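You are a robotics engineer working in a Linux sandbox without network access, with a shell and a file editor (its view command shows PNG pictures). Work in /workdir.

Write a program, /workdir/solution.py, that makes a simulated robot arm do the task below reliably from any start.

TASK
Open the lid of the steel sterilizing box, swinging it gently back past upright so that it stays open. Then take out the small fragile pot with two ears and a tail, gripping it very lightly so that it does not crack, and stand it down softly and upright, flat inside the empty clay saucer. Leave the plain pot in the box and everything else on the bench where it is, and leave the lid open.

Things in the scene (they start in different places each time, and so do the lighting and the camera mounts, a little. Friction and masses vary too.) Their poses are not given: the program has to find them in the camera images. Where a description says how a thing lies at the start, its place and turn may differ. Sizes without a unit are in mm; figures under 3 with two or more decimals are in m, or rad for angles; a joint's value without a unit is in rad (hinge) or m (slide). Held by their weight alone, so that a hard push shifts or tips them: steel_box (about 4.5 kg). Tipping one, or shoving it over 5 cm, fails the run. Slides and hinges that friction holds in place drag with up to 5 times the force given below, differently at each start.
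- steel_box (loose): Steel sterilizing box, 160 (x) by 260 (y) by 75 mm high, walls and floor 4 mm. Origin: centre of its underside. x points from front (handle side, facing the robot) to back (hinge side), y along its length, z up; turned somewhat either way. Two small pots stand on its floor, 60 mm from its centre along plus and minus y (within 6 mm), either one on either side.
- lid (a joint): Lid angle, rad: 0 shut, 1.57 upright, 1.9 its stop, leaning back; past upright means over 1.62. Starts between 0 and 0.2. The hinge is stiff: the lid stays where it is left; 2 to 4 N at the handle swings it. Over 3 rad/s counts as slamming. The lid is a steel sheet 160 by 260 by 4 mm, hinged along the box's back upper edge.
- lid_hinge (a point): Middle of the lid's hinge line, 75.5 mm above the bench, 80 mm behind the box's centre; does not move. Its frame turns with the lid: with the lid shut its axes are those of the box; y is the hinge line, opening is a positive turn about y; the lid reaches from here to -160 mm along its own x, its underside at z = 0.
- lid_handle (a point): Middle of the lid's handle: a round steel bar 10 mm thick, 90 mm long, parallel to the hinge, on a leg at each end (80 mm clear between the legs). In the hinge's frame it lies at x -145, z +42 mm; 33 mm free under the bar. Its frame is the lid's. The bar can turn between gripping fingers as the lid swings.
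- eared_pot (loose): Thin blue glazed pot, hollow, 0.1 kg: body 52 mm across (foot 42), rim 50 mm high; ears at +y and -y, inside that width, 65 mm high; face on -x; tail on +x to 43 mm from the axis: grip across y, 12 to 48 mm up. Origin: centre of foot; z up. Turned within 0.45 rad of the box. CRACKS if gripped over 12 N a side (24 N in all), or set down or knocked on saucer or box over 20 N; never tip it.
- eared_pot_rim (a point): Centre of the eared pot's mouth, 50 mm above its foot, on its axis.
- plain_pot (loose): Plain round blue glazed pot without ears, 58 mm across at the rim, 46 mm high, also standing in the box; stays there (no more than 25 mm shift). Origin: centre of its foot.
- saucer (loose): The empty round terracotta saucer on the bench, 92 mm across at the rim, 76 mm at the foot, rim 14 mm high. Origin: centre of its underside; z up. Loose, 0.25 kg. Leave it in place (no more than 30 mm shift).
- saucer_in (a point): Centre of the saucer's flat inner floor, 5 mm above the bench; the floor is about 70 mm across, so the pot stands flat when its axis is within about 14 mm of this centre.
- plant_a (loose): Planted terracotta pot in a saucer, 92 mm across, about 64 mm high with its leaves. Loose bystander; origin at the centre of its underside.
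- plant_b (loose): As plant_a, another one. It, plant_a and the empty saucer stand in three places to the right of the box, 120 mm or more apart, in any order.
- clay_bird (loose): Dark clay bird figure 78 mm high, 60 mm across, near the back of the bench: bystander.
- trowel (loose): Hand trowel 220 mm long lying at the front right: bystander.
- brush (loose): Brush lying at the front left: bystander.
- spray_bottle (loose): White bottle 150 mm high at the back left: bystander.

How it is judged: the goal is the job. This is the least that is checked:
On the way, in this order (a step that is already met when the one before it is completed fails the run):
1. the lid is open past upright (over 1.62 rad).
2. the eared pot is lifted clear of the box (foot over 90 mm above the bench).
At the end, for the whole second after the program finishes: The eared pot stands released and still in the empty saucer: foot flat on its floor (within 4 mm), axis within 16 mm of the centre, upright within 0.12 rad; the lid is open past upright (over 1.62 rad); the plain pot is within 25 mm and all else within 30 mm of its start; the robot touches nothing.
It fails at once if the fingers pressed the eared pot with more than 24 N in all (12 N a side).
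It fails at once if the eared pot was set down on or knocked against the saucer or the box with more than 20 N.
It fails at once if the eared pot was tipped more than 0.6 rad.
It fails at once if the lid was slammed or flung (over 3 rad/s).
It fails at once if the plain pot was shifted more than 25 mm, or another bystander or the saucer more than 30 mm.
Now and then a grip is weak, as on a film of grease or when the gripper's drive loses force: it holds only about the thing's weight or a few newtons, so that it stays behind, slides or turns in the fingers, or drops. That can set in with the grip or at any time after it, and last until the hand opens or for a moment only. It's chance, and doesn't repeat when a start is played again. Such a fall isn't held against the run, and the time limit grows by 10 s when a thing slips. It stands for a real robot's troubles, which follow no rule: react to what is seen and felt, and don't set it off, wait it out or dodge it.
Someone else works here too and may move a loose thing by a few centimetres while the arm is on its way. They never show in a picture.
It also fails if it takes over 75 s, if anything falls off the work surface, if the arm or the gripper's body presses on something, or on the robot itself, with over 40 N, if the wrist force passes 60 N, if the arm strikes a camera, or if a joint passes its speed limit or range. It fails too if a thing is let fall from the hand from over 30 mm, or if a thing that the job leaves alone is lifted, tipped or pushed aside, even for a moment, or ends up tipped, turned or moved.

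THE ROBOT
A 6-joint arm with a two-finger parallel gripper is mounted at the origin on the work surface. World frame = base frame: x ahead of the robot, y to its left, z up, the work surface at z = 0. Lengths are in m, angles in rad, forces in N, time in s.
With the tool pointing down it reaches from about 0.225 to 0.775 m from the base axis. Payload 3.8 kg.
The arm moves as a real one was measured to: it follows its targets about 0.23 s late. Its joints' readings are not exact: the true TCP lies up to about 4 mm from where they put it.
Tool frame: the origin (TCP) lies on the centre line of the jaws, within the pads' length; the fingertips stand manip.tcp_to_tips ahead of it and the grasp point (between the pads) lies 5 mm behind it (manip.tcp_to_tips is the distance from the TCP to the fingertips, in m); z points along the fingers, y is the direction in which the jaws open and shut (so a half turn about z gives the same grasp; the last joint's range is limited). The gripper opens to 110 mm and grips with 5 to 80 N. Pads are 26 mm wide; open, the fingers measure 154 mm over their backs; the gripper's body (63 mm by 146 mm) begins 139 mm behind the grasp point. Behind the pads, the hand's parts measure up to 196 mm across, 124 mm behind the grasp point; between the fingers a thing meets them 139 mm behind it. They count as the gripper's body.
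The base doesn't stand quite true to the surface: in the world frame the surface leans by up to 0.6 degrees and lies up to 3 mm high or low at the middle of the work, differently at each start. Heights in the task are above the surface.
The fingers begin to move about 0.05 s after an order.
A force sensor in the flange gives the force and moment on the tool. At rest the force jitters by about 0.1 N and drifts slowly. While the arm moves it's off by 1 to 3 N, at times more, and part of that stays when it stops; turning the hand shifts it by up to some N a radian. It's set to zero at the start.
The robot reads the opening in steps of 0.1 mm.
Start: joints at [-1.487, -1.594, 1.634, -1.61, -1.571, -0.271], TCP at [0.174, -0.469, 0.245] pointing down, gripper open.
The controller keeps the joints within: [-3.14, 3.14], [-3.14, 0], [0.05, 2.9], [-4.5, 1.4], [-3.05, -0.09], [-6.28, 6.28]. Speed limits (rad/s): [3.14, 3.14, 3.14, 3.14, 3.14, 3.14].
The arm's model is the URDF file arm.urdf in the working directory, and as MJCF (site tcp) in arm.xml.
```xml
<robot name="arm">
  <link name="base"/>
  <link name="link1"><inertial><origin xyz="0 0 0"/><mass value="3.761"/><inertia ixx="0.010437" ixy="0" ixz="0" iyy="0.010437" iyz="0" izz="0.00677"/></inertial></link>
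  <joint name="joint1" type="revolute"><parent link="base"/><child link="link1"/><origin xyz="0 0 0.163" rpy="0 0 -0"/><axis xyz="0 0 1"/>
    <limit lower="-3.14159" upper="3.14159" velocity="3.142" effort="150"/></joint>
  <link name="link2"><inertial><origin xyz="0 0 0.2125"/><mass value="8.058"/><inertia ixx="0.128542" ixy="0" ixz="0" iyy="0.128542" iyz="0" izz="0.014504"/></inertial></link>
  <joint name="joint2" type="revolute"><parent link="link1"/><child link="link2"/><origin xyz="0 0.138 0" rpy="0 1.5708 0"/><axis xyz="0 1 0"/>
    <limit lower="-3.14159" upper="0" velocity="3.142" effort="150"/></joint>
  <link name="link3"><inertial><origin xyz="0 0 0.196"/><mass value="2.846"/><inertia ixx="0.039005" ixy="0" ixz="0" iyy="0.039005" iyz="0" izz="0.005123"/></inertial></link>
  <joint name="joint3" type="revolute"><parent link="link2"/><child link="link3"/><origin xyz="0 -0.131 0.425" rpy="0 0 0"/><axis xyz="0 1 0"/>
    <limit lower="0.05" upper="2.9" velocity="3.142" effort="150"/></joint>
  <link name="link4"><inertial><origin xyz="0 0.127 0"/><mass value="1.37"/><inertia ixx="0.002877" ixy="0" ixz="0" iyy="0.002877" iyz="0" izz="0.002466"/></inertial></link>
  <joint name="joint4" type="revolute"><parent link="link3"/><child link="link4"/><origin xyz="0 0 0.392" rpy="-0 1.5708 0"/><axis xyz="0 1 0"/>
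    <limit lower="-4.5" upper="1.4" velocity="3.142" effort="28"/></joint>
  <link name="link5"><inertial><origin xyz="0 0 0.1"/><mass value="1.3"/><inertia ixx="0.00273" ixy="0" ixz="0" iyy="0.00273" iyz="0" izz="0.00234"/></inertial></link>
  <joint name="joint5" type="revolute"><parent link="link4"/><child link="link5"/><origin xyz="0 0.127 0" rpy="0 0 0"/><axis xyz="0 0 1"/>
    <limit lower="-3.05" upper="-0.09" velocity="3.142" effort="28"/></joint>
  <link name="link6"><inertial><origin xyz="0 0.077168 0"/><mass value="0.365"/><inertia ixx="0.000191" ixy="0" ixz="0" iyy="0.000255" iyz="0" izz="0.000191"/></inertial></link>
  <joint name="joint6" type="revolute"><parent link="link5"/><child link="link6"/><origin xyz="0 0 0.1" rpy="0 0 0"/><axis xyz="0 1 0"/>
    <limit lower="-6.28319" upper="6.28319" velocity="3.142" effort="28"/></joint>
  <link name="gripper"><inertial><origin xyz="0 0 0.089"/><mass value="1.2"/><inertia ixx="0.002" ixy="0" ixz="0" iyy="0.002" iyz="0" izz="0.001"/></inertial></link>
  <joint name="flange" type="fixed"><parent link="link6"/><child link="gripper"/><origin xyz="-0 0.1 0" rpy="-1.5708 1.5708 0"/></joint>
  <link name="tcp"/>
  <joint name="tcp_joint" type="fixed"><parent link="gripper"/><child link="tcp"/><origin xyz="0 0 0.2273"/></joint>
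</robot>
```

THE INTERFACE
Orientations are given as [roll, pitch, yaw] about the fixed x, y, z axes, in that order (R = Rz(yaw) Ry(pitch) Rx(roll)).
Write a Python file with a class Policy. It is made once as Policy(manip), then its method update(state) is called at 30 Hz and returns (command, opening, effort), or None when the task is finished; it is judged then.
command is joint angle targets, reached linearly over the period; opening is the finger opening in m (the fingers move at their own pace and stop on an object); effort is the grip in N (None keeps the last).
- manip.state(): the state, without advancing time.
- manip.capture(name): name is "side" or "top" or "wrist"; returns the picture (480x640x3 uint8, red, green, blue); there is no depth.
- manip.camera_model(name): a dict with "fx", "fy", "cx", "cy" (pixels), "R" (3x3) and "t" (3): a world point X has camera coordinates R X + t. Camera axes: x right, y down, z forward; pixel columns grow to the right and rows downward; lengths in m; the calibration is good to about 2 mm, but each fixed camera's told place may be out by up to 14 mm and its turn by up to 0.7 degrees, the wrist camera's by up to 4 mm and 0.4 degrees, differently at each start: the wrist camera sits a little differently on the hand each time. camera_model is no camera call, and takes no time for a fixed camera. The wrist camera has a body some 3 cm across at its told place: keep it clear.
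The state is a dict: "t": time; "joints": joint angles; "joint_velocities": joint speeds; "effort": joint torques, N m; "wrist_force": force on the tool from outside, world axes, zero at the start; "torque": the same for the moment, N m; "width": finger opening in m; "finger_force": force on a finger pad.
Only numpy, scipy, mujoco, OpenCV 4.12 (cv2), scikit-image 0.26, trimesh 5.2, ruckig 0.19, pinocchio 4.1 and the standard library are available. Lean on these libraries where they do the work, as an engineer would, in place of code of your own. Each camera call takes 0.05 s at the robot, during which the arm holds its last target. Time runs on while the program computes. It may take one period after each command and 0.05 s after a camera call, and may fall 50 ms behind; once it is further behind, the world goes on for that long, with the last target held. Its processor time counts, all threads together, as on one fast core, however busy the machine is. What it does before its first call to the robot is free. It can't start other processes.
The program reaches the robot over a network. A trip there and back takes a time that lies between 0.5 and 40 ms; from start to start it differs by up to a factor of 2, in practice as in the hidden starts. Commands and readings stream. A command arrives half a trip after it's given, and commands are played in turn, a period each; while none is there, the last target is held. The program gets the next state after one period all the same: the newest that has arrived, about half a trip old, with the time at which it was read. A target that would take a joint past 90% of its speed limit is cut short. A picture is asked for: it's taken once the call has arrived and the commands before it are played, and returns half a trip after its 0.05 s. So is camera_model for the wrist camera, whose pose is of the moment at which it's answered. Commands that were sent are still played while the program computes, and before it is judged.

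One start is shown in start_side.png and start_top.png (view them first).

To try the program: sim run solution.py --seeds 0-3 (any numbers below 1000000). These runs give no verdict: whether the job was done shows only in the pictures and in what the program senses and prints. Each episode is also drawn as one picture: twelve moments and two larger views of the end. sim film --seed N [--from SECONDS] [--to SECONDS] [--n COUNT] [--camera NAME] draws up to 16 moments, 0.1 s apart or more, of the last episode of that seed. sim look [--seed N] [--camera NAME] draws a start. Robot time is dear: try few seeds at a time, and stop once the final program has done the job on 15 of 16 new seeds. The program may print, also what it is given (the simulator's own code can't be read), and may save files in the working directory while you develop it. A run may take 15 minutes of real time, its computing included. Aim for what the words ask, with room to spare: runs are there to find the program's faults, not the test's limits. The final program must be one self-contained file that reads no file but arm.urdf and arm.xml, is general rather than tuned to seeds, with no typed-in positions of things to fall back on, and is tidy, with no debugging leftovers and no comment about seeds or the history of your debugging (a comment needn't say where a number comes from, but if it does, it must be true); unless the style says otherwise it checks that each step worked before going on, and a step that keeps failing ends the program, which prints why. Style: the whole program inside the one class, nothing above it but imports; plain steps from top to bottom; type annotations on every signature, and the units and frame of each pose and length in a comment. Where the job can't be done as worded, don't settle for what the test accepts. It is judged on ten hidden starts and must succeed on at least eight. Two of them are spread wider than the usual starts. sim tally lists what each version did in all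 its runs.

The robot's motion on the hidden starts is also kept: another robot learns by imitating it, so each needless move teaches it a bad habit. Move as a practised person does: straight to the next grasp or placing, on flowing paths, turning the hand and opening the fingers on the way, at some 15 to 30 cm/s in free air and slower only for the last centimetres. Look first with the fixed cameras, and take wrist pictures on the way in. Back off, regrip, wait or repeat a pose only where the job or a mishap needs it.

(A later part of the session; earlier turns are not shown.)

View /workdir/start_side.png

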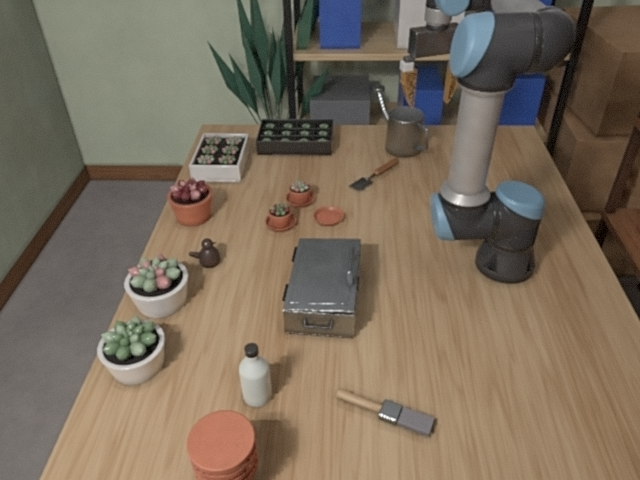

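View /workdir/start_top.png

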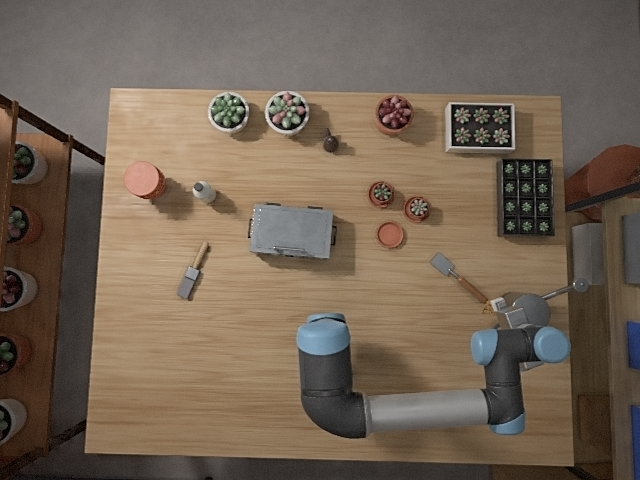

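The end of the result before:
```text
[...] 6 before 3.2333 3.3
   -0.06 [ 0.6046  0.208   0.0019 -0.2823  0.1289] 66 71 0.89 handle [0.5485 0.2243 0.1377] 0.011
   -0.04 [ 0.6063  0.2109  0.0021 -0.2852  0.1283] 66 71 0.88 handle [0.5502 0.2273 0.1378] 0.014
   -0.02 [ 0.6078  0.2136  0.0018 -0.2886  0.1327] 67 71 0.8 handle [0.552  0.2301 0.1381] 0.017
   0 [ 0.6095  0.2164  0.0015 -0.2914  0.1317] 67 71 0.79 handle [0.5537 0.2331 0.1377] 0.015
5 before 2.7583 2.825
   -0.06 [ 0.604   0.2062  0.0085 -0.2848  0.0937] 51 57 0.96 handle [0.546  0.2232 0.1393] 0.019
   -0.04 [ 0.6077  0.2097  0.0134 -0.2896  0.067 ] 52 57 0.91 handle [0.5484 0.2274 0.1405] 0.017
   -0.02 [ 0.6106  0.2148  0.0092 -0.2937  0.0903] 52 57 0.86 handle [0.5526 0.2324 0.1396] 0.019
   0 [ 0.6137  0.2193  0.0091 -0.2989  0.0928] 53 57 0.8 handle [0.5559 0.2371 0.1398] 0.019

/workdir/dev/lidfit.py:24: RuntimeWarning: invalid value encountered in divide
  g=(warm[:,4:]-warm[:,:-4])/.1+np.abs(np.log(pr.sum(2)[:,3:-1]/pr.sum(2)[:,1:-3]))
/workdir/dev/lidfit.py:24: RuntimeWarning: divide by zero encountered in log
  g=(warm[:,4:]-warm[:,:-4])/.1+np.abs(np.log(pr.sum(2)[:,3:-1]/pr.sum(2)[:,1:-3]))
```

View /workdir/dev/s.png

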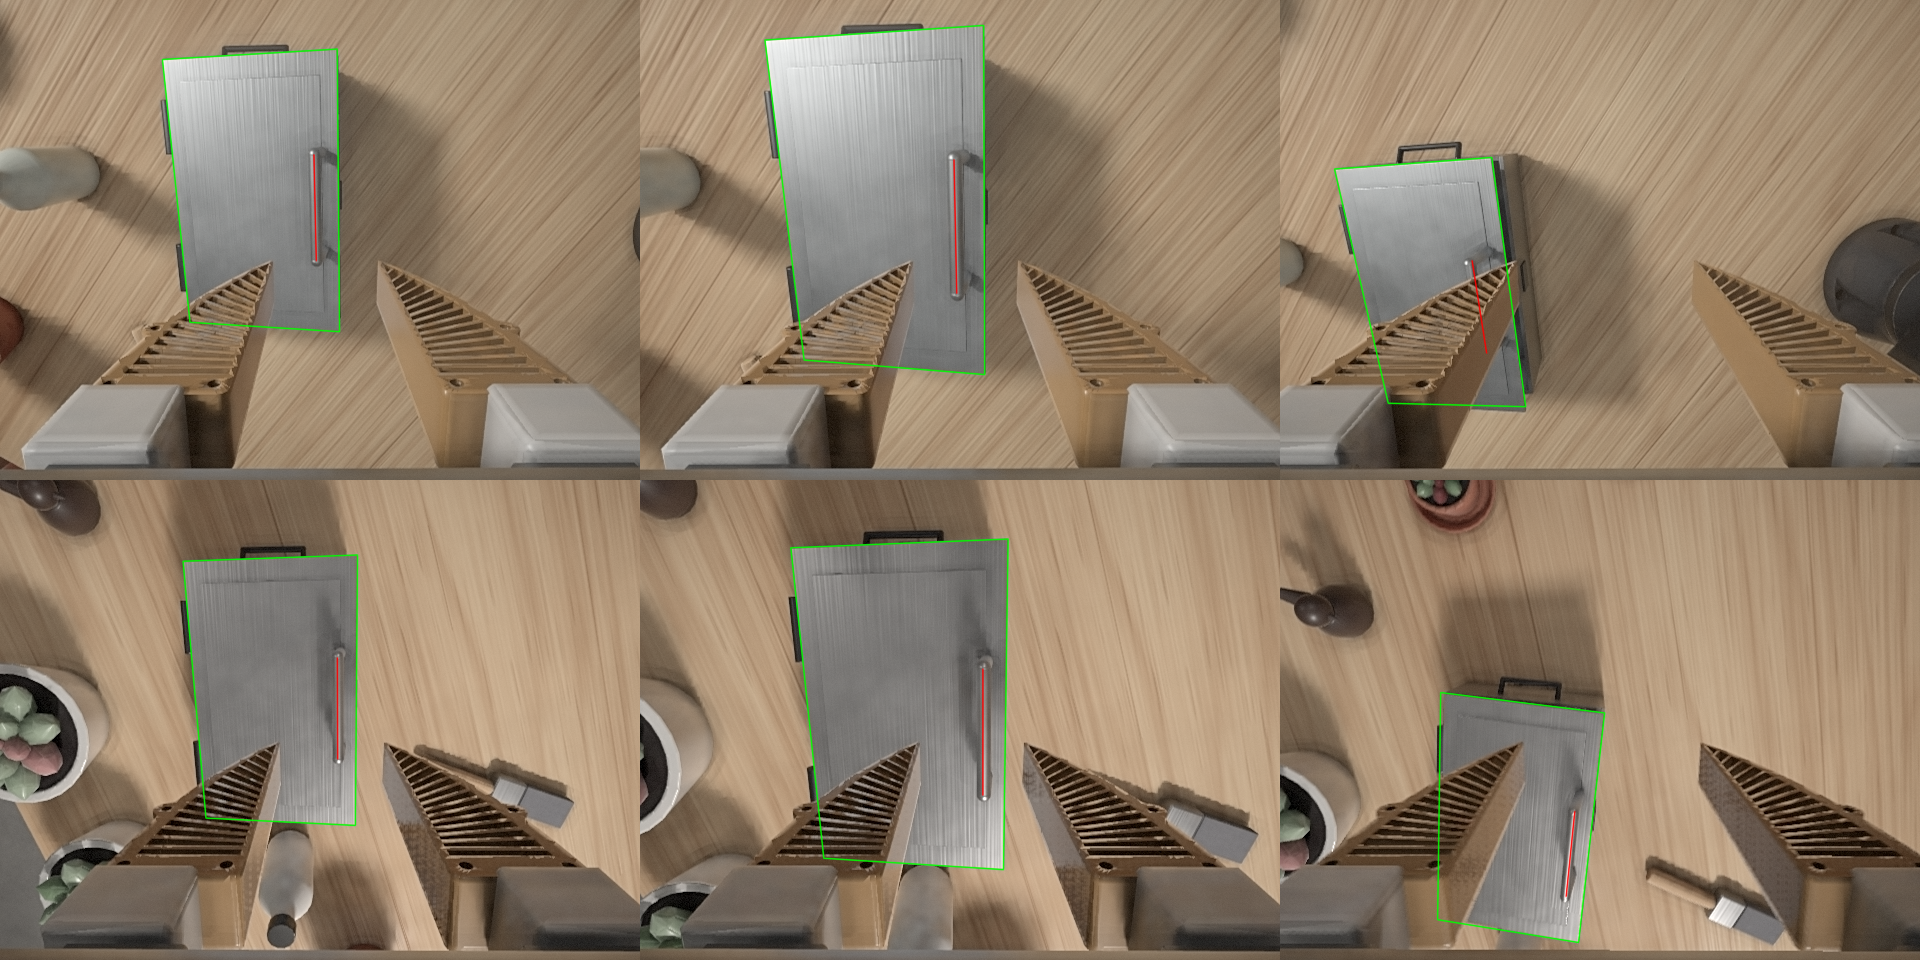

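```bash
cd /workdir; cat > solution.py <<'E'
from typing import Any, Callable, Generator, Iterator, Optional

import cv2
import mujoco
import numpy as np
import ruckig
from scipy.optimize import least_squares
from scipy.spatial.transform import Rotation


class Policy:
    PERIOD = 1 / 30
    FAST, SLOW = 0.28, 0.07
    HINGE = np.array([0.080, 0.0, 0.0755])
    BAR = np.array([-0.145, 0.0, 0.042])
    LID_CORNERS = np.array([[0, -0.13, 0.004], [0, 0.13, 0.004], [-0.16, 0.13, 0.004], [-0.16, -0.13, 0.004]])
    LID_OPEN = 1.78
    BAR_DEPTH = 0.024

    def __init__(self, manip: Any) -> None:
        cv2.setNumThreads(1)
        self.manip = manip
        self.model = mujoco.MjModel.from_xml_path("arm.xml")
        self.data = mujoco.MjData(self.model)
        self.tips = manip.tcp_to_tips
        self.state = manip.state()
        self.joints = np.array(self.state["joints"])
        self.goal = self.hand()
        self.strokes = []
        self.clock = 0.0
        self.opening, self.effort = 0.11, 30.0
        self.script = self.job()

    def update(self, state: dict) -> Optional[tuple]:
        self.state = state
        try:
            next(self.script)
        except StopIteration:
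            return None
        except RuntimeError as reason:
            print(f"Stopped: {reason}")
            return None
        self.clock += self.PERIOD
        self.joints = self.inverse(self.goal - self.remaining(), self.joints)
        return self.joints, self.opening, self.effort

    def job(self) -> Iterator[None]:
        top = self.look("top")
        self.mount = self.camera_mount()
        self.box = self.search_lid(top, np.array([0.5, 0.0, 0, 0, 0.1]), 0.35, 1.2)
        self.opening = 0.055
        yield from self.approach(self.handle_pose, self.find_lid, 0.11, 0.045)
        yield from self.settle()
        yield from self.grip(30)
        yield from self.swing()
        self.opening = 0.022
        yield from self.wait(0.2)
        self.head_for(self.goal + [0, 0, 0.065, 0, 0], self.FAST)
        yield from self.travel(0.015)
        x, y, z, yaw, _ = self.box
        self.head_for(np.array([x, y, 0.26, yaw, 0]), self.FAST)
        self.opening = 0.075
        yield from self.travel(0.03)
        self.look("wrist")
        yield from self.travel(0.002)
        self.look("wrist")
        for side in (1, -1):
            for h in (0.17, 0.12):
                self.head_for(np.array([x - side * 0.06 * np.sin(yaw), y + side * 0.06 * np.cos(yaw), h, yaw, 0]), self.FAST)
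                yield from self.settle()
                self.look("wrist")
        self.look("side")

    def handle_pose(self) -> np.ndarray:
        bar = self.lid_to_world(self.box, self.BAR)
        return np.r_[bar - [0, 0, self.BAR_DEPTH - self.tips], self.box[3] + np.pi / 2, 0]

    def find_lid(self) -> None:
        view = self.look("wrist")
        self.box = self.fit_lid(view, self.search_lid(view, self.box, 0.07, 0.2))
        print(self.state["t"], "box", self.box)

    def approach(self, pose: Callable, find: Callable, high: float, low: float) -> Iterator[None]:
        up = np.array([0, 0, 1, 0, 0])
        self.head_for(pose() + high * up, self.FAST)
        yield from self.travel(0.02)
        find()
        for _ in range(4):
            aim = pose()
            self.head_for(aim + low * up, self.FAST)
            yield from self.travel(0.01)
            find()
            if np.linalg.norm((pose() - aim)[:2]) < 0.006:
                self.head_for(pose(), self.SLOW)
                return
        raise RuntimeError("moving")

    def grip(self, force: float) -> Iterator[None]:
        self.zero = self.state["wrist_force"]
        self.opening, self.effort = 0.0, force
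        widths = []
        while len(widths) < 6 or np.ptp(widths[-3:]) > 0.0004:
            yield
            widths.append(self.state["width"])

    def swing(self) -> Iterator[None]:
        start = self.box[4]
        profile = self.profile(self.LID_OPEN - start, 1.0, 2.0)
        hinge = self.lid_to_world(self.box, np.zeros(3))
        give = np.zeros(3)
        stretch = 0.0
        for t in np.arange(0, profile.duration + 0.35, self.PERIOD):
            self.box[4] = start + profile.at_time(t)[0][0]
            out = self.hand()[:3] + [0, 0, self.BAR_DEPTH - self.tips] - hinge
            out /= np.linalg.norm(out)
            pull = (self.state["wrist_force"] - self.zero) @ out
            stretch += 0.0003 * self.PERIOD * (pull - np.clip(pull, -3, 3))
            pose = self.handle_pose()
            radial = self.lid_to_world(self.box, self.BAR) - hinge
            pose[:3] += stretch * radial / np.linalg.norm(radial)
            self.goal = pose
            yield

    # motion
    def profile(self, length: float, speed: float, acceleration: float) -> ruckig.Trajectory:
        request, profile = ruckig.InputParameter(1), ruckig.Trajectory(1)
        request.current_position, request.target_position = [0.0], [length]
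        request.max_velocity, request.max_acceleration, request.max_jerk = [speed], [acceleration], [8 * acceleration]
        ruckig.Ruckig(1).calculate(request, profile)
        return profile

    def length(self, move: np.ndarray) -> float:
        return max(np.linalg.norm(move[:3]), 0.15 * abs(move[3]), 0.4 * abs(move[4]))

    def head_for(self, pose: np.ndarray, speed: float) -> None:
        move = pose - self.goal
        length = self.length(move)
        if length > 1e-5:
            self.strokes.append((self.clock, self.profile(length, speed, 0.7), move, length))
            self.goal = pose.copy()

    def remaining(self) -> np.ndarray:
        self.strokes = [s for s in self.strokes if self.clock < s[0] + s[1].duration]
        return sum((move * (1 - profile.at_time(self.clock - start)[0][0] / length)
                    for start, profile, move, length in self.strokes), np.zeros(5))

    def travel(self, within: float) -> Iterator[None]:
        yield
        while self.length(self.remaining()) > within:
            yield

    def settle(self) -> Iterator[None]:
        yield from self.travel(0.0)
        for _ in range(20):
            if np.linalg.norm((self.hand() - self.goal)[:3]) < 0.0015:
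                return
            yield

    def wait(self, seconds: float) -> Iterator[None]:
        for _ in range(round(seconds / self.PERIOD)):
            yield

    def forward(self, joints: np.ndarray) -> tuple:
        self.data.qpos[:] = joints
        mujoco.mj_kinematics(self.model, self.data)
        return self.data.site("tcp").xmat.reshape(3, 3).copy(), self.data.site("tcp").xpos.copy()

    def hand(self) -> np.ndarray:
        turn, place = self.forward(self.state["joints"])
        roll, _, yaw = Rotation.from_matrix(turn @ np.diag([1, -1, -1])).as_euler("xyz")
        return np.r_[place, yaw, roll]

    def inverse(self, pose: np.ndarray, joints: np.ndarray) -> np.ndarray:
        wanted = Rotation.from_euler("xyz", [np.pi + pose[4], 0, pose[3]]).as_matrix()
        jacobian = np.zeros((6, 6))
        for _ in range(3):
            turn, place = self.forward(joints)
            mujoco.mj_comPos(self.model, self.data)
            mujoco.mj_jacSite(self.model, self.data, jacobian[:3], jacobian[3:], 0)
            error = np.r_[pose[:3] - place, Rotation.from_matrix(wanted @ turn.T).as_rotvec()]
            joints = joints + jacobian.T @ np.linalg.solve(jacobian @ jacobian.T + 1e-5 * np.eye(6), error)
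        return joints

    # vision
    def camera_mount(self) -> dict:
        camera = dict(self.manip.camera_model("wrist"))
        turn, place = self.forward(self.manip.state()["joints"])
        return dict(camera, R=camera["R"] @ turn, t=camera["R"] @ place + camera["t"])

    def look(self, name: str) -> dict:
        before = self.manip.state()
        image = self.manip.capture(name).astype(np.float32)
        seen = np.ones(image.shape[:2], np.float32)
        if name != "wrist":
            return dict(self.manip.camera_model(name), image=image, seen=seen)
        self.state = after = self.manip.state()
        share = np.clip(1 - 0.05 / max(after["t"] - before["t"], 0.05), 0, 1)
        turn, place = self.forward((1 - share) * before["joints"] + share * after["joints"])
        seen[462:] = 0
        for side in (1, -1):
            y = side * (min(before["width"], after["width"]) / 2 - 0.005)
            finger = np.array([[-0.018, y, self.tips + 0.004], [0.018, y, self.tips + 0.004], [0.02, y, -0.11],
                               [-0.02, y + side * 0.07, -0.11], [-0.022, y + side * 0.02, self.tips]])
            cv2.fillConvexPoly(seen, cv2.convexHull(self.project(self.mount, finger).astype(np.int32)), 0)
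        R = self.mount["R"] @ turn.T
        return dict(self.mount, R=R, t=self.mount["t"] - R @ place, image=image, seen=seen)

    def project(self, view: dict, points: np.ndarray) -> np.ndarray:
        local = points @ view["R"].T + view["t"]
        return local[..., :2] / local[..., 2:] * [view["fx"], view["fy"]] + [view["cx"], view["cy"]]

    def sample(self, view: dict, pixels: np.ndarray) -> tuple:
        pixels = pixels.astype(np.float32)
        return (cv2.remap(view["image"], pixels, None, cv2.INTER_LINEAR) + 1,
                cv2.remap(view["seen"], pixels, None, cv2.INTER_LINEAR) > 0.99)

    def grid(self, centre: np.ndarray, half: float, step: float) -> np.ndarray:
        n = round(half / step)
        x, y = np.mgrid[-n:n + 1, -n:n + 1] * step
        return np.dstack([x, y, 0 * x]) + centre

    def lid_to_world(self, box: np.ndarray, points: np.ndarray) -> np.ndarray:
        in_box = Rotation.from_euler("y", box[4]).apply(points) + self.HINGE
        return Rotation.from_euler("z", box[3]).apply(in_box) + box[:3]

    def warmth(self, colour: np.ndarray) -> np.ndarray:
        return (colour[..., 0] - colour[..., 2]) / (colour.sum(-1) + 30)

    def search_lid(self, view: dict, guess: np.ndarray, reach: float, turn: float) -> np.ndarray:
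        height = self.lid_to_world(guess, self.LID_CORNERS)[:, 2].mean()
        points = self.grid(np.r_[guess[:2], height], reach + 0.18, 0.005)
        colour, seen = self.sample(view, self.project(view, points))
        warmth = self.warmth(colour)
        wood = np.percentile(warmth[seen], 70)
        grey = (np.clip(3 - 5 * warmth / wood, -1, 1) * seen).astype(np.float32)
        patch = self.grid(np.zeros(3), 0.18, 0.005)
        best, box = -np.inf, guess.copy()
        for yaw in guess[3] + np.arange(-turn, turn + 0.01, 0.1):
            outside = (np.abs(patch @ Rotation.from_euler("z", yaw).as_matrix())[..., :2] - [0.08, 0.13]).max(-1)
            template = (outside < 0).astype(np.float32) - ((outside > 0) & (outside < 0.025))
            score = cv2.matchTemplate(grey, template, cv2.TM_CCORR)
            if score.max() > best:
                best = score.max()
                row, column = np.array(np.unravel_index(score.argmax(), score.shape)) + len(patch) // 2
                box[:2], box[3] = points[row, column, :2], yaw
        return box

    def fit_lid(self, view: dict, box: np.ndarray) -> np.ndarray:
        sides = np.roll(self.LID_CORNERS, -1, axis=0) - self.LID_CORNERS
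        points = (self.LID_CORNERS[:, None] + np.linspace(0.04, 0.96, 24)[:, None] * sides[:, None]).reshape(-1, 3)
        ahead = points + 0.01 * np.repeat(sides, 24, axis=0)
        for radius in (20, 8, 3):
            pixels = self.project(view, self.lid_to_world(box, points))
            along = self.project(view, self.lid_to_world(box, ahead)) - pixels
            normals = along[:, ::-1] * [1, -1] / np.linalg.norm(along, axis=1, keepdims=True)
            normals *= np.sign(np.sum((pixels - pixels.mean(0)) * normals))
            colour, seen = self.sample(view, pixels[:, None] + np.arange(-radius - 2, radius + 3)[:, None] * normals[:, None])
            warmth, light = self.warmth(colour), np.log(colour.sum(-1))
            edge = 10 * (warmth[:, 4:] - warmth[:, :-4]) + np.abs(light[:, 3:-1] - light[:, 1:-3])
            good = seen.all(1) & (edge.max(1) > 0.35)
            found = pixels + normals * (edge.argmax(1) - radius)[:, None]

            def misfit(b: np.ndarray) -> np.ndarray:
                return np.r_[np.sum((self.project(view, self.lid_to_world(b, points)) - found) * normals, 1)[good], b[2] / 0.005]
            fit = least_squares(misfit, box, loss="soft_l1" if radius > 5 else "cauchy", x_scale=[1, 1, 1, 8, 8], max_nfev=10)
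            box = fit.x
        print("inliers", np.sum(np.abs(fit.fun) < 1.5))
        return box
E
cat > dev/wrap.py <<'E'


import pickle, time
np.set_printoptions(precision=4, suppress=True, linewidth=160)
_Base = Policy
class Policy(_Base):
    def __init__(s, m):
        s.log = {'st': [], 'views': []}
        _Base.__init__(s, m)
    def look(s, name):
        v = _Base.look(s, name)
        s.log['views'].append(dict(v, image=v['image'].astype(np.uint8), seen=v['seen'].astype(np.uint8), name=name, time=s.state['t'], hand=s.hand(), width=s.state['width'],
            vars={k: np.copy(getattr(s, k)) for k in ('box', 'pot', 'saucer') if hasattr(s, k)}))
        return v
    def update(s, st):
        t = time.process_time()
        try:
            c = _Base.update(s, st)
        except Exception:
            import traceback; print(traceback.format_exc()); c = None
        g = s.script; names = []
        while g is not None and getattr(g, 'gi_frame', None) is not None:
            names.append(g.__name__); g = g.gi_yieldfrom
        s.log['st'].append(dict(st, hand=s.hand(), cmd=s.goal - s.remaining(), opening=s.opening, cpu=time.process_time() - t, phase='/'.join(names[1:]), box=np.copy(getattr(s,'box',0))))
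        if c is None:
            s.log['mount'] = s.mount
            key = '%.5f' % s.log['views'][0]['t'][0]
            pickle.dump(s.log, open('dev/log_%s.pkl' % key, 'wb')); print('LOG', key)
        return c
E
cat > dev/run.sh <<'E'
#!/bin/bash
# usage: run.sh seeds [extra.py]
cd /workdir; cat solution.py dev/wrap.py $2 > logged.py
sim run logged.py --seeds $1 | tee dev/out.txt
awk '/^seed [0-9]+:/{s=$2; sub(":","",s)} /LOG/{system("mv dev/log_" $2 ".pkl dev/seed_" s ".pkl")}' dev/out.txt
E
chmod +x dev/run.sh
cat > dev/trace.py <<'E'
import pickle,sys,numpy as np
np.set_printoptions(precision=3,suppress=True,linewidth=200,floatmode='fixed')
d=pickle.load(open(f'dev/seed_{sys.argv[1]}.pkl','rb'));a,b,k=map(float,sys.argv[2:5])
for s in [s for s in d['st'] if a<=s['t']<=b][::int(k)]:
    print('%.2f'%s['t'],s['hand'],'dz%.4f'%(s['cmd'][2]-s['hand'][2]),'F',np.array2string(s['wrist_force'],precision=1),'T',np.array2string(s['torque'],precision=2),'w%.4f f%.1f'%(s['width'],s['finger_force']),s['phase'])
print('cpu',sorted([(round(s['cpu'],3),round(s['t'],1)) for s in d['st']])[-8:])
E
cat > dev/views.py <<'E'
import pickle,sys,numpy as np,cv2
o=[]
for s in sys.argv[1].split(','):
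    d=pickle.load(open(f'dev/seed_{s}.pkl','rb'));V=d['views']
    for k in (range(len(V)) if sys.argv[2]=='all' else map(int,sys.argv[2].split(','))):
        v=V[k];i=v['image'][:,:,::-1].copy();i[cv2.Canny(v['seen']*255,50,100)>0]=(0,255,0);cv2.putText(i,'%s/%d t=%.1f'%(s,k,v['time']),(5,20),0,.7,(0,0,255),2);o.append(i)
n=int(sys.argv[3]);o+=[0*o[0]]*(-len(o)%n);I=np.vstack([np.hstack(o[k:k+n]) for k in range(0,len(o),n)]);f=min(1,1950/I.shape[1])
cv2.imwrite('dev/s.png',cv2.resize(I,None,fx=f,fy=f,interpolation=cv2.INTER_AREA))
E
dev/run.sh 1-2; python dev/trace.py 1 3 10 2; python dev/views.py 1 1,3,4,5,6,7,8,9,2 3
```

View /workdir/dev/s.png

```text
seed 1: ran (16.33 s)
  peaks (forces smoothed over 0.04 s; joint_speed as a share of its limit): {'wrist_N': 18.89, 'joint_speed': 0.55}
  printed:
    inliers 46
    3.0667 box [ 0.4398  0.2762  0.0059  0.684  -0.0072]
    inliers 68
    3.7333 box [0.4405 0.278  0.002  0.6732 0.1743]
    inliers 71
    4.1 box [0.4406 0.2779 0.0022 0.6728 0.1771]
    LOG 0.09059
seed 2: ran (16.02 s)
  peaks (forces smoothed over 0.04 s; joint_speed as a share of its limit): {'wrist_N': 14.63, 'joint_speed': 0.61}
  printed:
    inliers 62
    3.2 box [ 0.6047  0.2081  0.0021 -0.2831  0.1333]
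    inliers 69
    3.7667 box [ 0.6048  0.2083  0.0005 -0.2822  0.1219]
    LOG 0.04886
seed 1 drawn, picture: /workdir/pics/film_7_1.png
seed 2 drawn, picture: /workdir/pics/film_7_2.png
2 run
3.00 [ 0.366  0.200  0.233  2.247 -0.000] dz-0.0015 F [ 0.1  1.2 -0.1] T [ 0.09 -0.05 -0.03] w0.0550 f0.0 approach/travel
3.13 [0.370 0.213 0.233 2.253 0.000] dz-0.0021 F [0.7 2.6 0.9] T [ 0.27 -0.09 -0.03] w0.0550 f0.0 approach/travel
3.20 [0.372 0.223 0.233 2.258 0.000] dz-0.0050 F [ 2.2  1.9 -0.6] T [ 0.12 -0.04 -0.03] w0.0550 f0.0 approach/travel
3.27 [0.374 0.231 0.232 2.262 0.000] dz-0.0108 F [ 1.1  1.9 -0.2] T [ 0.13 -0.03 -0.02] w0.0550 f0.0 approach/travel
3.33 [ 0.376  0.238  0.231  2.265 -0.000] dz-0.0189 F [ 0.6  2.1 -0.2] T [ 0.15 -0.03 -0.01] w0.0550 f0.0 approach/travel
3.40 [ 0.378  0.243  0.229  2.267 -0.000] dz-0.0279 F [1.2 1.6 1.4] T [ 0.16 -0.02 -0.02] w0.0550 f0.0 approach/travel
3.47 [ 0.379  0.245  0.224  2.267 -0.000] dz-0.0358 F [1.4 1.9 1.2] T [ 0.14 -0.03 -0.03] w0.0550 f0.0 approach/travel
3.53 [ 0.381  0.245  0.217  2.267 -0.001] dz-0.0406 F [0.0 1.9 0.5] T [ 0.08 -0.03 -0.03] w0.0550 f0.0 approach/travel
3.60 [ 0.382  0.245  0.209  2.265 -0.000] dz-0.0411 F [ 1.3  1.4 -0.6] T [ 0.08 -0.01 -0.03] w0.0550 f0.0 approach/travel
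3.67 [0.385 0.241 0.188 2.261 0.000] dz-0.0270 F [ 0.6  1.9 -0.2] T [ 0.06 -0.03 -0.03] w0.0550 f0.0 approach/travel
3.80 [0.386 0.240 0.179 2.259 0.001] dz-0.0205 F [ 2.0  1.4 -1.0] T [-0.00 -0.04 -0.03] w0.0550 f0.0 approach/travel
3.87 [0.387 0.238 0.173 2.258 0.000] dz-0.0119 F [ 0.8  1.5 -0.7] T [ 0.01 -0.03 -0.03] w0.0550 f0.0 approach/travel
3.93 [0.388 0.237 0.168 2.257 0.000] dz-0.0019 F [ 0.7  1.5 -1.1] T [ 0.00 -0.02 -0.03] w0.0550 f0.0 approach/travel
4.00 [0.389 0.237 0.165 2.256 0.001] dz0.0067 F [ 0.8  1.5 -1.0] T [-0.01 -0.03 -0.02] w0.0550 f0.0 approach/travel
4.13 [0.391 0.238 0.166 2.252 0.001] dz0.0103 F [ 1.3  1.2 -0.4] T [ 0.02 -0.04 -0.02] w0.0550 f0.0 settle/travel
4.20 [0.392 0.239 0.168 2.251 0.000] dz0.0086 F [ 0.9  0.7 -0.4] T [ 0.01 -0.02 -0.02] w0.0550 f0.0 settle/travel
4.27 [0.394 0.240 0.170 2.249 0.000] dz0.0028 F [ 1.2  1.1 -0.0] T [ 0.02 -0.01 -0.03] w0.0550 f0.0 settle/travel
4.33 [ 0.395  0.241  0.172  2.247 -0.000] dz-0.0041 F [0.8 1.4 0.5] T [ 0.03 -0.03 -0.02] w0.0550 f0.0 settle/travel
4.40 [ 0.396  0.242  0.173  2.246 -0.001] dz-0.0097 F [0.8 1.3 0.7] T [ 0.04 -0.05 -0.01] w0.0550 f0.0 settle/travel
4.47 [ 0.396  0.242  0.172  2.245 -0.000] dz-0.0135 F [0.9 1.3 0.1] T [ 0.03 -0.03 -0.02] w0.0550 f0.0 settle/travel
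4.53 [ 0.397  0.243  0.170  2.245 -0.000] dz-0.0158 F [1.2 1.5 0.2] T [ 0.02 -0.03 -0.02] w0.0550 f0.0 settle/travel
4.60 [ 0.397  0.243  0.167  2.244 -0.000] dz-0.0171 F [1.6 1.1 0.7] T [ 0.04 -0.03 -0.02] w0.0550 f0.0 settle/travel
4.67 [ 0.397  0.243  0.163  2.244 -0.000] dz-0.0179 F [ 1.3  1.1 -0.0] T [ 0.03 -0.02 -0.03] w0.0550 f0.0 settle/travel
4.73 [ 0.397  0.243  0.159  2.244 -0.000] dz-0.0183 F [1.4 1.3 0.5] T [ 0.03 -0.02 -0.03] w0.0550 f0.0 settle/travel
4.80 [ 0.397  0.243  0.154  2.244 -0.000] dz-0.0177 F [1.6 1.7 0.6] T [ 0.03 -0.02 -0.03] w0.0550 f0.0 settle/travel
4.87 [ 0.397  0.243  0.150  2.244 -0.000] dz-0.0148 F [1.7 1.2 0.2] T [ 0.03 -0.02 -0.02] w0.0550 f0.0 settle/travel
4.93 [0.397 0.243 0.145 2.244 0.000] dz-0.0106 F [ 0.8  1.2 -0.1] T [ 0.03 -0.03 -0.03] w0.0550 f0.0 settle/travel
5.00 [0.397 0.243 0.141 2.244 0.000] dz-0.0069 F [0.6 0.6 0.1] T [ 0.02 -0.02 -0.02] w0.0550 f0.0 settle
5.07 [0.397 0.243 0.139 2.244 0.000] dz-0.0041 F [ 0.9  1.0 -0.0] T [ 0.03 -0.03 -0.03] w0.0550 f0.0 settle
5.13 [0.397 0.243 0.137 2.244 0.000] dz-0.0024 F [1.8 1.7 0.3] T [ 0.03 -0.01 -0.03] w0.0550 f0.0 settle
5.20 [0.397 0.243 0.136 2.244 0.000] dz-0.0014 F [1.2 1.7 0.2] T [ 0.04 -0.02 -0.03] w0.0550 f0.0 grip
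5.27 [0.397 0.243 0.135 2.244 0.000] dz-0.0008 F [1.1 2.0 0.2] T [ 0.03 -0.02 -0.03] w0.0550 f0.0 grip
5.33 [0.397 0.243 0.135 2.244 0.000] dz-0.0004 F [1.0 2.0 0.1] T [ 0.04 -0.02 -0.03] w0.0408 f0.0 grip
5.40 [0.397 0.243 0.135 2.244 0.000] dz-0.0002 F [-1.7 -0.2  3.7] T [-0.98  1.51 -0.03] w0.0164 f5.2 grip
5.47 [0.397 0.243 0.134 2.244 0.002] dz0.0001 F [ 3.3  2.7 -7.7] T [ 0.26 -0.68 -0.05] w0.0067 f30.0 grip
5.53 [0.397 0.243 0.134 2.244 0.002] dz0.0002 F [-1.8 -1.4 -0.2] T [-0.85  0.99 -0.05] w0.0067 f30.0 swing
5.60 [0.397 0.243 0.134 2.244 0.002] dz0.0004 F [-2.4 -1.4 -0.2] T [-0.87  1.06 -0.05] w0.0067 f30.0 swing
5.67 [0.397 0.243 0.134 2.244 0.002] dz0.0011 F [-2.6 -1.6  0.1] T [-0.89  1.08 -0.05] w0.0067 f30.0 swing
5.73 [0.397 0.243 0.134 2.244 0.002] dz0.0030 F [-2.1 -1.5 -0.5] T [-0.88  1.02 -0.05] w0.0067 f30.0 swing
5.80 [0.397 0.243 0.134 2.244 0.002] dz0.0059 F [-1.3 -1.6 -4.6] T [-0.90  0.73 -0.05] w0.0067 f30.0 swing
5.87 [0.397 0.243 0.135 2.243 0.002] dz0.0097 F [-0.5 -1.6 -6.2] T [-0.94  0.60 -0.04] w0.0067 f30.0 swing
5.93 [0.397 0.244 0.136 2.243 0.003] dz0.0137 F [-1.1 -1.8 -6.5] T [-1.01  0.66 -0.04] w0.0067 f30.0 swing
6.00 [0.398 0.244 0.138 2.243 0.003] dz0.0177 F [-3.1 -3.4 -5.6] T [-1.26  0.95 -0.03] w0.0067 f30.0 swing
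6.07 [0.400 0.245 0.141 2.243 0.003] dz0.0216 F [-2.9 -4.0 -4.6] T [-1.62  1.41 -0.05] w0.0067 f30.0 swing
6.13 [0.402 0.247 0.145 2.243 0.004] dz0.0249 F [-5.3 -5.0 -3.7] T [-2.18  2.14 -0.03] w0.0067 f30.0 swing
6.20 [0.404 0.249 0.150 2.243 0.004] dz0.0272 F [-9.1 -6.8 -0.6] T [-2.85  3.07 -0.03] w0.0067 f30.0 swing
6.27 [0.407 0.251 0.156 2.243 0.004] dz0.0280 F [-7.5 -6.0 -1.6] T [-2.40  2.63 -0.03] w0.0067 f30.0 swing
6.33 [0.412 0.255 0.163 2.243 0.004] dz0.0277 F [-8.1 -6.1 -1.6] T [-2.46  2.82 -0.04] w0.0067 f30.0 swing
6.40 [0.416 0.259 0.170 2.243 0.004] dz0.0266 F [-8.0 -5.7  0.8] T [-2.50  2.91 -0.04] w0.0067 f30.0 swing
6.47 [0.422 0.263 0.176 2.243 0.004] dz0.0250 F [-7.0 -6.3 -1.2] T [-2.38  2.65 -0.04] w0.0067 f30.0 swing
6.53 [0.427 0.267 0.183 2.243 0.004] dz0.0230 F [-8.4 -6.7  2.4] T [-2.71  3.11 -0.05] w0.0067 f30.0 swing
6.60 [0.434 0.272 0.189 2.243 0.003] dz0.0208 F [-8.3 -7.1  3.2] T [-2.77  3.08 -0.05] w0.0067 f30.0 swing
6.67 [0.440 0.277 0.195 2.243 0.003] dz0.0184 F [-8.0 -7.5  5.2] T [-2.71  2.81 -0.05] w0.0067 f30.0 swing
6.73 [0.447 0.282 0.200 2.243 0.003] dz0.0159 F [-9.0 -9.3  8.7] T [-3.06  3.18 -0.05] w0.0067 f30.0 swing
6.80 [0.454 0.288 0.205 2.243 0.002] dz0.0132 F [-6.3 -6.3  4.4] T [-2.69  2.36 -0.06] w0.0067 f30.0 swing
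6.87 [0.461 0.294 0.209 2.243 0.002] dz0.0105 F [-4.1 -6.0  4.7] T [-2.59  1.98 -0.05] w0.0067 f30.0 swing
6.93 [0.469 0.299 0.213 2.243 0.002] dz0.0077 F [-5.0 -6.4  4.5] T [-2.61  1.72 -0.05] w0.0067 f30.0 swing
7.00 [0.476 0.306 0.215 2.243 0.001] dz0.0050 F [-3.6 -7.1  4.6] T [-2.65  1.54 -0.05] w0.0067 f30.0 swing
7.07 [0.484 0.312 0.217 2.243 0.001] dz0.0021 F [-2.6 -7.4  4.3] T [-2.63  1.29 -0.04] w0.0067 f30.0 swing
7.13 [0.492 0.318 0.219 2.243 0.001] dz-0.0007 F [-2.6 -5.9  5.0] T [-2.64  1.09 -0.05] w0.0067 f30.0 swing
7.20 [0.500 0.324 0.220 2.243 0.001] dz-0.0035 F [-2.2 -6.9  4.5] T [-2.66  0.93 -0.04] w0.0067 f30.0 swing
7.27 [0.508 0.330 0.220 2.243 0.001] dz-0.0060 F [-1.0 -7.8  5.6] T [-2.67  0.80 -0.04] w0.0067 f30.0 swing
7.33 [0.516 0.337 0.219 2.243 0.001] dz-0.0080 F [-1.0 -7.4  3.2] T [-2.78  0.63 -0.04] w0.0067 f30.0 swing
7.40 [0.524 0.343 0.218 2.243 0.001] dz-0.0092 F [ 0.2 -7.2  4.4] T [-2.68  0.46 -0.05] w0.0067 f30.0 swing
7.47 [0.531 0.348 0.216 2.243 0.001] dz-0.0095 F [ 0.8 -8.0  3.6] T [-2.85  0.35 -0.05] w0.0067 f30.0 swing
7.53 [0.538 0.354 0.214 2.243 0.001] dz-0.0092 F [ 0.6 -7.3  2.8] T [-2.75  0.25 -0.03] w0.0067 f30.0 swing
7.60 [0.543 0.358 0.211 2.243 0.001] dz-0.0080 F [ 0.3 -5.9  2.6] T [-2.44  0.42 -0.04] w0.0067 f30.0 swing
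7.67 [0.548 0.362 0.209 2.243 0.001] dz-0.0065 F [ 1.0 -7.1  3.6] T [-2.47  0.21 -0.03] w0.0067 f30.0 swing
7.73 [0.552 0.365 0.207 2.243 0.001] dz-0.0046 F [ 0.3 -6.0  3.6] T [-2.37  0.37 -0.03] w0.0067 f30.0 swing
7.80 [0.555 0.368 0.205 2.243 0.001] dz-0.0029 F [-0.3 -6.0  3.2] T [-2.35  0.46 -0.04] w0.0067 f30.0 swing
7.87 [0.557 0.369 0.204 2.243 0.001] dz-0.0019 F [ 0.4 -5.7  2.8] T [-2.30  0.33 -0.02] w0.0067 f30.0 swing
7.93 [0.558 0.370 0.204 2.243 0.001] dz-0.0011 F [ 0.6 -6.1  3.1] T [-2.35  0.34 -0.02] w0.0067 f30.0 swing
8.00 [0.559 0.371 0.203 2.243 0.001] dz-0.0006 F [ 0.6 -6.0  3.2] T [-2.39  0.36 -0.03] w0.0067 f30.0 swing
8.07 [0.559 0.371 0.203 2.243 0.001] dz-0.0004 F [ 0.3 -5.8  2.7] T [-2.40  0.37 -0.01] w0.0067 f30.0 swing
8.13 [0.559 0.371 0.203 2.243 0.001] dz-0.0002 F [ 0.4 -6.0  2.7] T [-2.42  0.37 -0.02] w0.0067 f30.0 wait
8.20 [0.559 0.372 0.203 2.243 0.001] dz-0.0002 F [ 0.7 -5.9  2.5] T [-2.43  0.38 -0.02] w0.0067 f30.0 wait
8.27 [0.559 0.372 0.203 2.243 0.000] dz-0.0001 F [ 0.6  1.4 -0.2] T [ 0.09 -0.01 -0.02] w0.0168 f0.0 wait
8.33 [ 0.559  0.373  0.203  2.244 -0.000] dz-0.0000 F [1.0 1.0 0.3] T [ 0.04 -0.01 -0.01] w0.0208 f0.0 travel
8.40 [0.559 0.373 0.203 2.244 0.000] dz0.0009 F [1.1 1.0 0.4] T [ 0.03 -0.02 -0.02] w0.0217 f0.0 travel
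8.47 [0.559 0.373 0.203 2.244 0.000] dz0.0042 F [1.0 0.8 0.3] T [ 0.03 -0.02 -0.02] w0.0219 f0.0 travel
8.53 [0.559 0.373 0.203 2.244 0.000] dz0.0105 F [0.7 0.9 0.2] T [ 0.02 -0.01 -0.02] w0.0219 f0.0 travel
8.60 [0.559 0.373 0.204 2.244 0.000] dz0.0190 F [ 0.6  1.7 -0.7] T [ 0.03 -0.02 -0.02] w0.0220 f0.0 travel
8.67 [0.559 0.373 0.206 2.244 0.001] dz0.0279 F [ 0.5  1.4 -0.9] T [ 0.02 -0.02 -0.02] w0.0220 f0.0 travel
8.73 [0.559 0.373 0.210 2.244 0.001] dz0.0348 F [ 1.7  1.2 -1.5] T [ 0.02 -0.03 -0.03] w0.0220 f0.0 travel
8.80 [0.559 0.373 0.217 2.244 0.001] dz0.0380 F [ 1.0  0.9 -1.1] T [ 0.02 -0.02 -0.02] w0.0220 f0.0 travel
8.87 [0.560 0.373 0.226 2.244 0.001] dz0.0366 F [ 0.5  0.9 -0.4] T [ 0.03 -0.02 -0.02] w0.0220 f0.0 travel
8.93 [0.560 0.373 0.235 2.244 0.000] dz0.0310 F [ 0.5  1.4 -1.3] T [ 0.02 -0.03 -0.03] w0.0268 f0.0 travel
9.00 [ 0.560  0.373  0.244  2.243 -0.000] dz0.0230 F [1.2 0.9 0.1] T [ 0.03 -0.03 -0.02] w0.0479 f0.0 travel
9.07 [ 0.560  0.373  0.252  2.240 -0.001] dz0.0150 F [1.4 1.4 0.4] T [ 0.04 -0.06 -0.03] w0.0677 f0.0 travel
9.13 [ 0.559  0.372  0.258  2.229 -0.001] dz0.0088 F [1.2 1.6 0.9] T [ 0.07 -0.07 -0.03] w0.0732 f0.0 travel
9.20 [ 0.557  0.371  0.262  2.206 -0.001] dz0.0046 F [2.0 1.9 0.9] T [ 0.08 -0.09 -0.02] w0.0746 f0.0 travel
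9.27 [ 0.554  0.368  0.264  2.167 -0.000] dz0.0019 F [ 1.6  2.0 -0.3] T [ 0.08 -0.12 -0.01] w0.0749 f0.0 travel
9.33 [ 0.550  0.365  0.265  2.111 -0.000] dz0.0001 F [1.4 1.1 0.4] T [ 0.09 -0.10 -0.01] w0.0749 f0.0 travel
9.40 [ 0.544  0.360  0.266  2.036 -0.000] dz-0.0010 F [ 0.7  1.5 -0.8] T [ 0.08 -0.09 -0.00] w0.0749 f0.0 travel
9.47 [0.537 0.355 0.266 1.945 0.000] dz-0.0018 F [ 0.5  1.3 -0.4] T [ 0.06 -0.08 -0.00] w0.0751 f0.0 travel
9.53 [0.529 0.348 0.266 1.842 0.000] dz-0.0023 F [-0.7  0.5 -0.3] T [ 0.05 -0.05  0.01] w0.0751 f0.0 travel
9.60 [0.521 0.342 0.265 1.730 0.000] dz-0.0026 F [-0.6  0.8  0.6] T [ 0.03 -0.04  0.00] w0.0751 f0.0 travel
9.67 [0.512 0.335 0.265 1.612 0.000] dz-0.0028 F [-0.3 -0.6 -0.2] T [ 0.03 -0.03  0.01] w0.0751 f0.0 travel
9.73 [0.503 0.327 0.264 1.492 0.000] dz-0.0029 F [-0.8 -0.6  0.4] T [ 0.03 -0.02  0.02] w0.0751 f0.0 travel
9.80 [0.494 0.320 0.264 1.370 0.000] dz-0.0029 F [-2.0 -1.3  2.1] T [ 0.03 -0.01  0.03] w0.0751 f0.0 travel
9.87 [ 0.475  0.305  0.263  1.130 -0.000] dz-0.0022 F [-1.9 -0.7  0.5] T [0.00 0.01 0.03] w0.0751 f0.0 travel
10.00 [ 0.468  0.299  0.262  1.029 -0.000] dz-0.0020 F [-3.5 -0.5 -0.1] T [-0.09  0.15  0.02] w0.0751 f0.0 travel
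cpu [(0.004, 12.5), (0.004, 13.9), (0.005, 10.2), (0.008, 14.9), (0.018, 4.0), (0.021, 3.7), (0.023, 3.0), (0.031, 0.0)]
```

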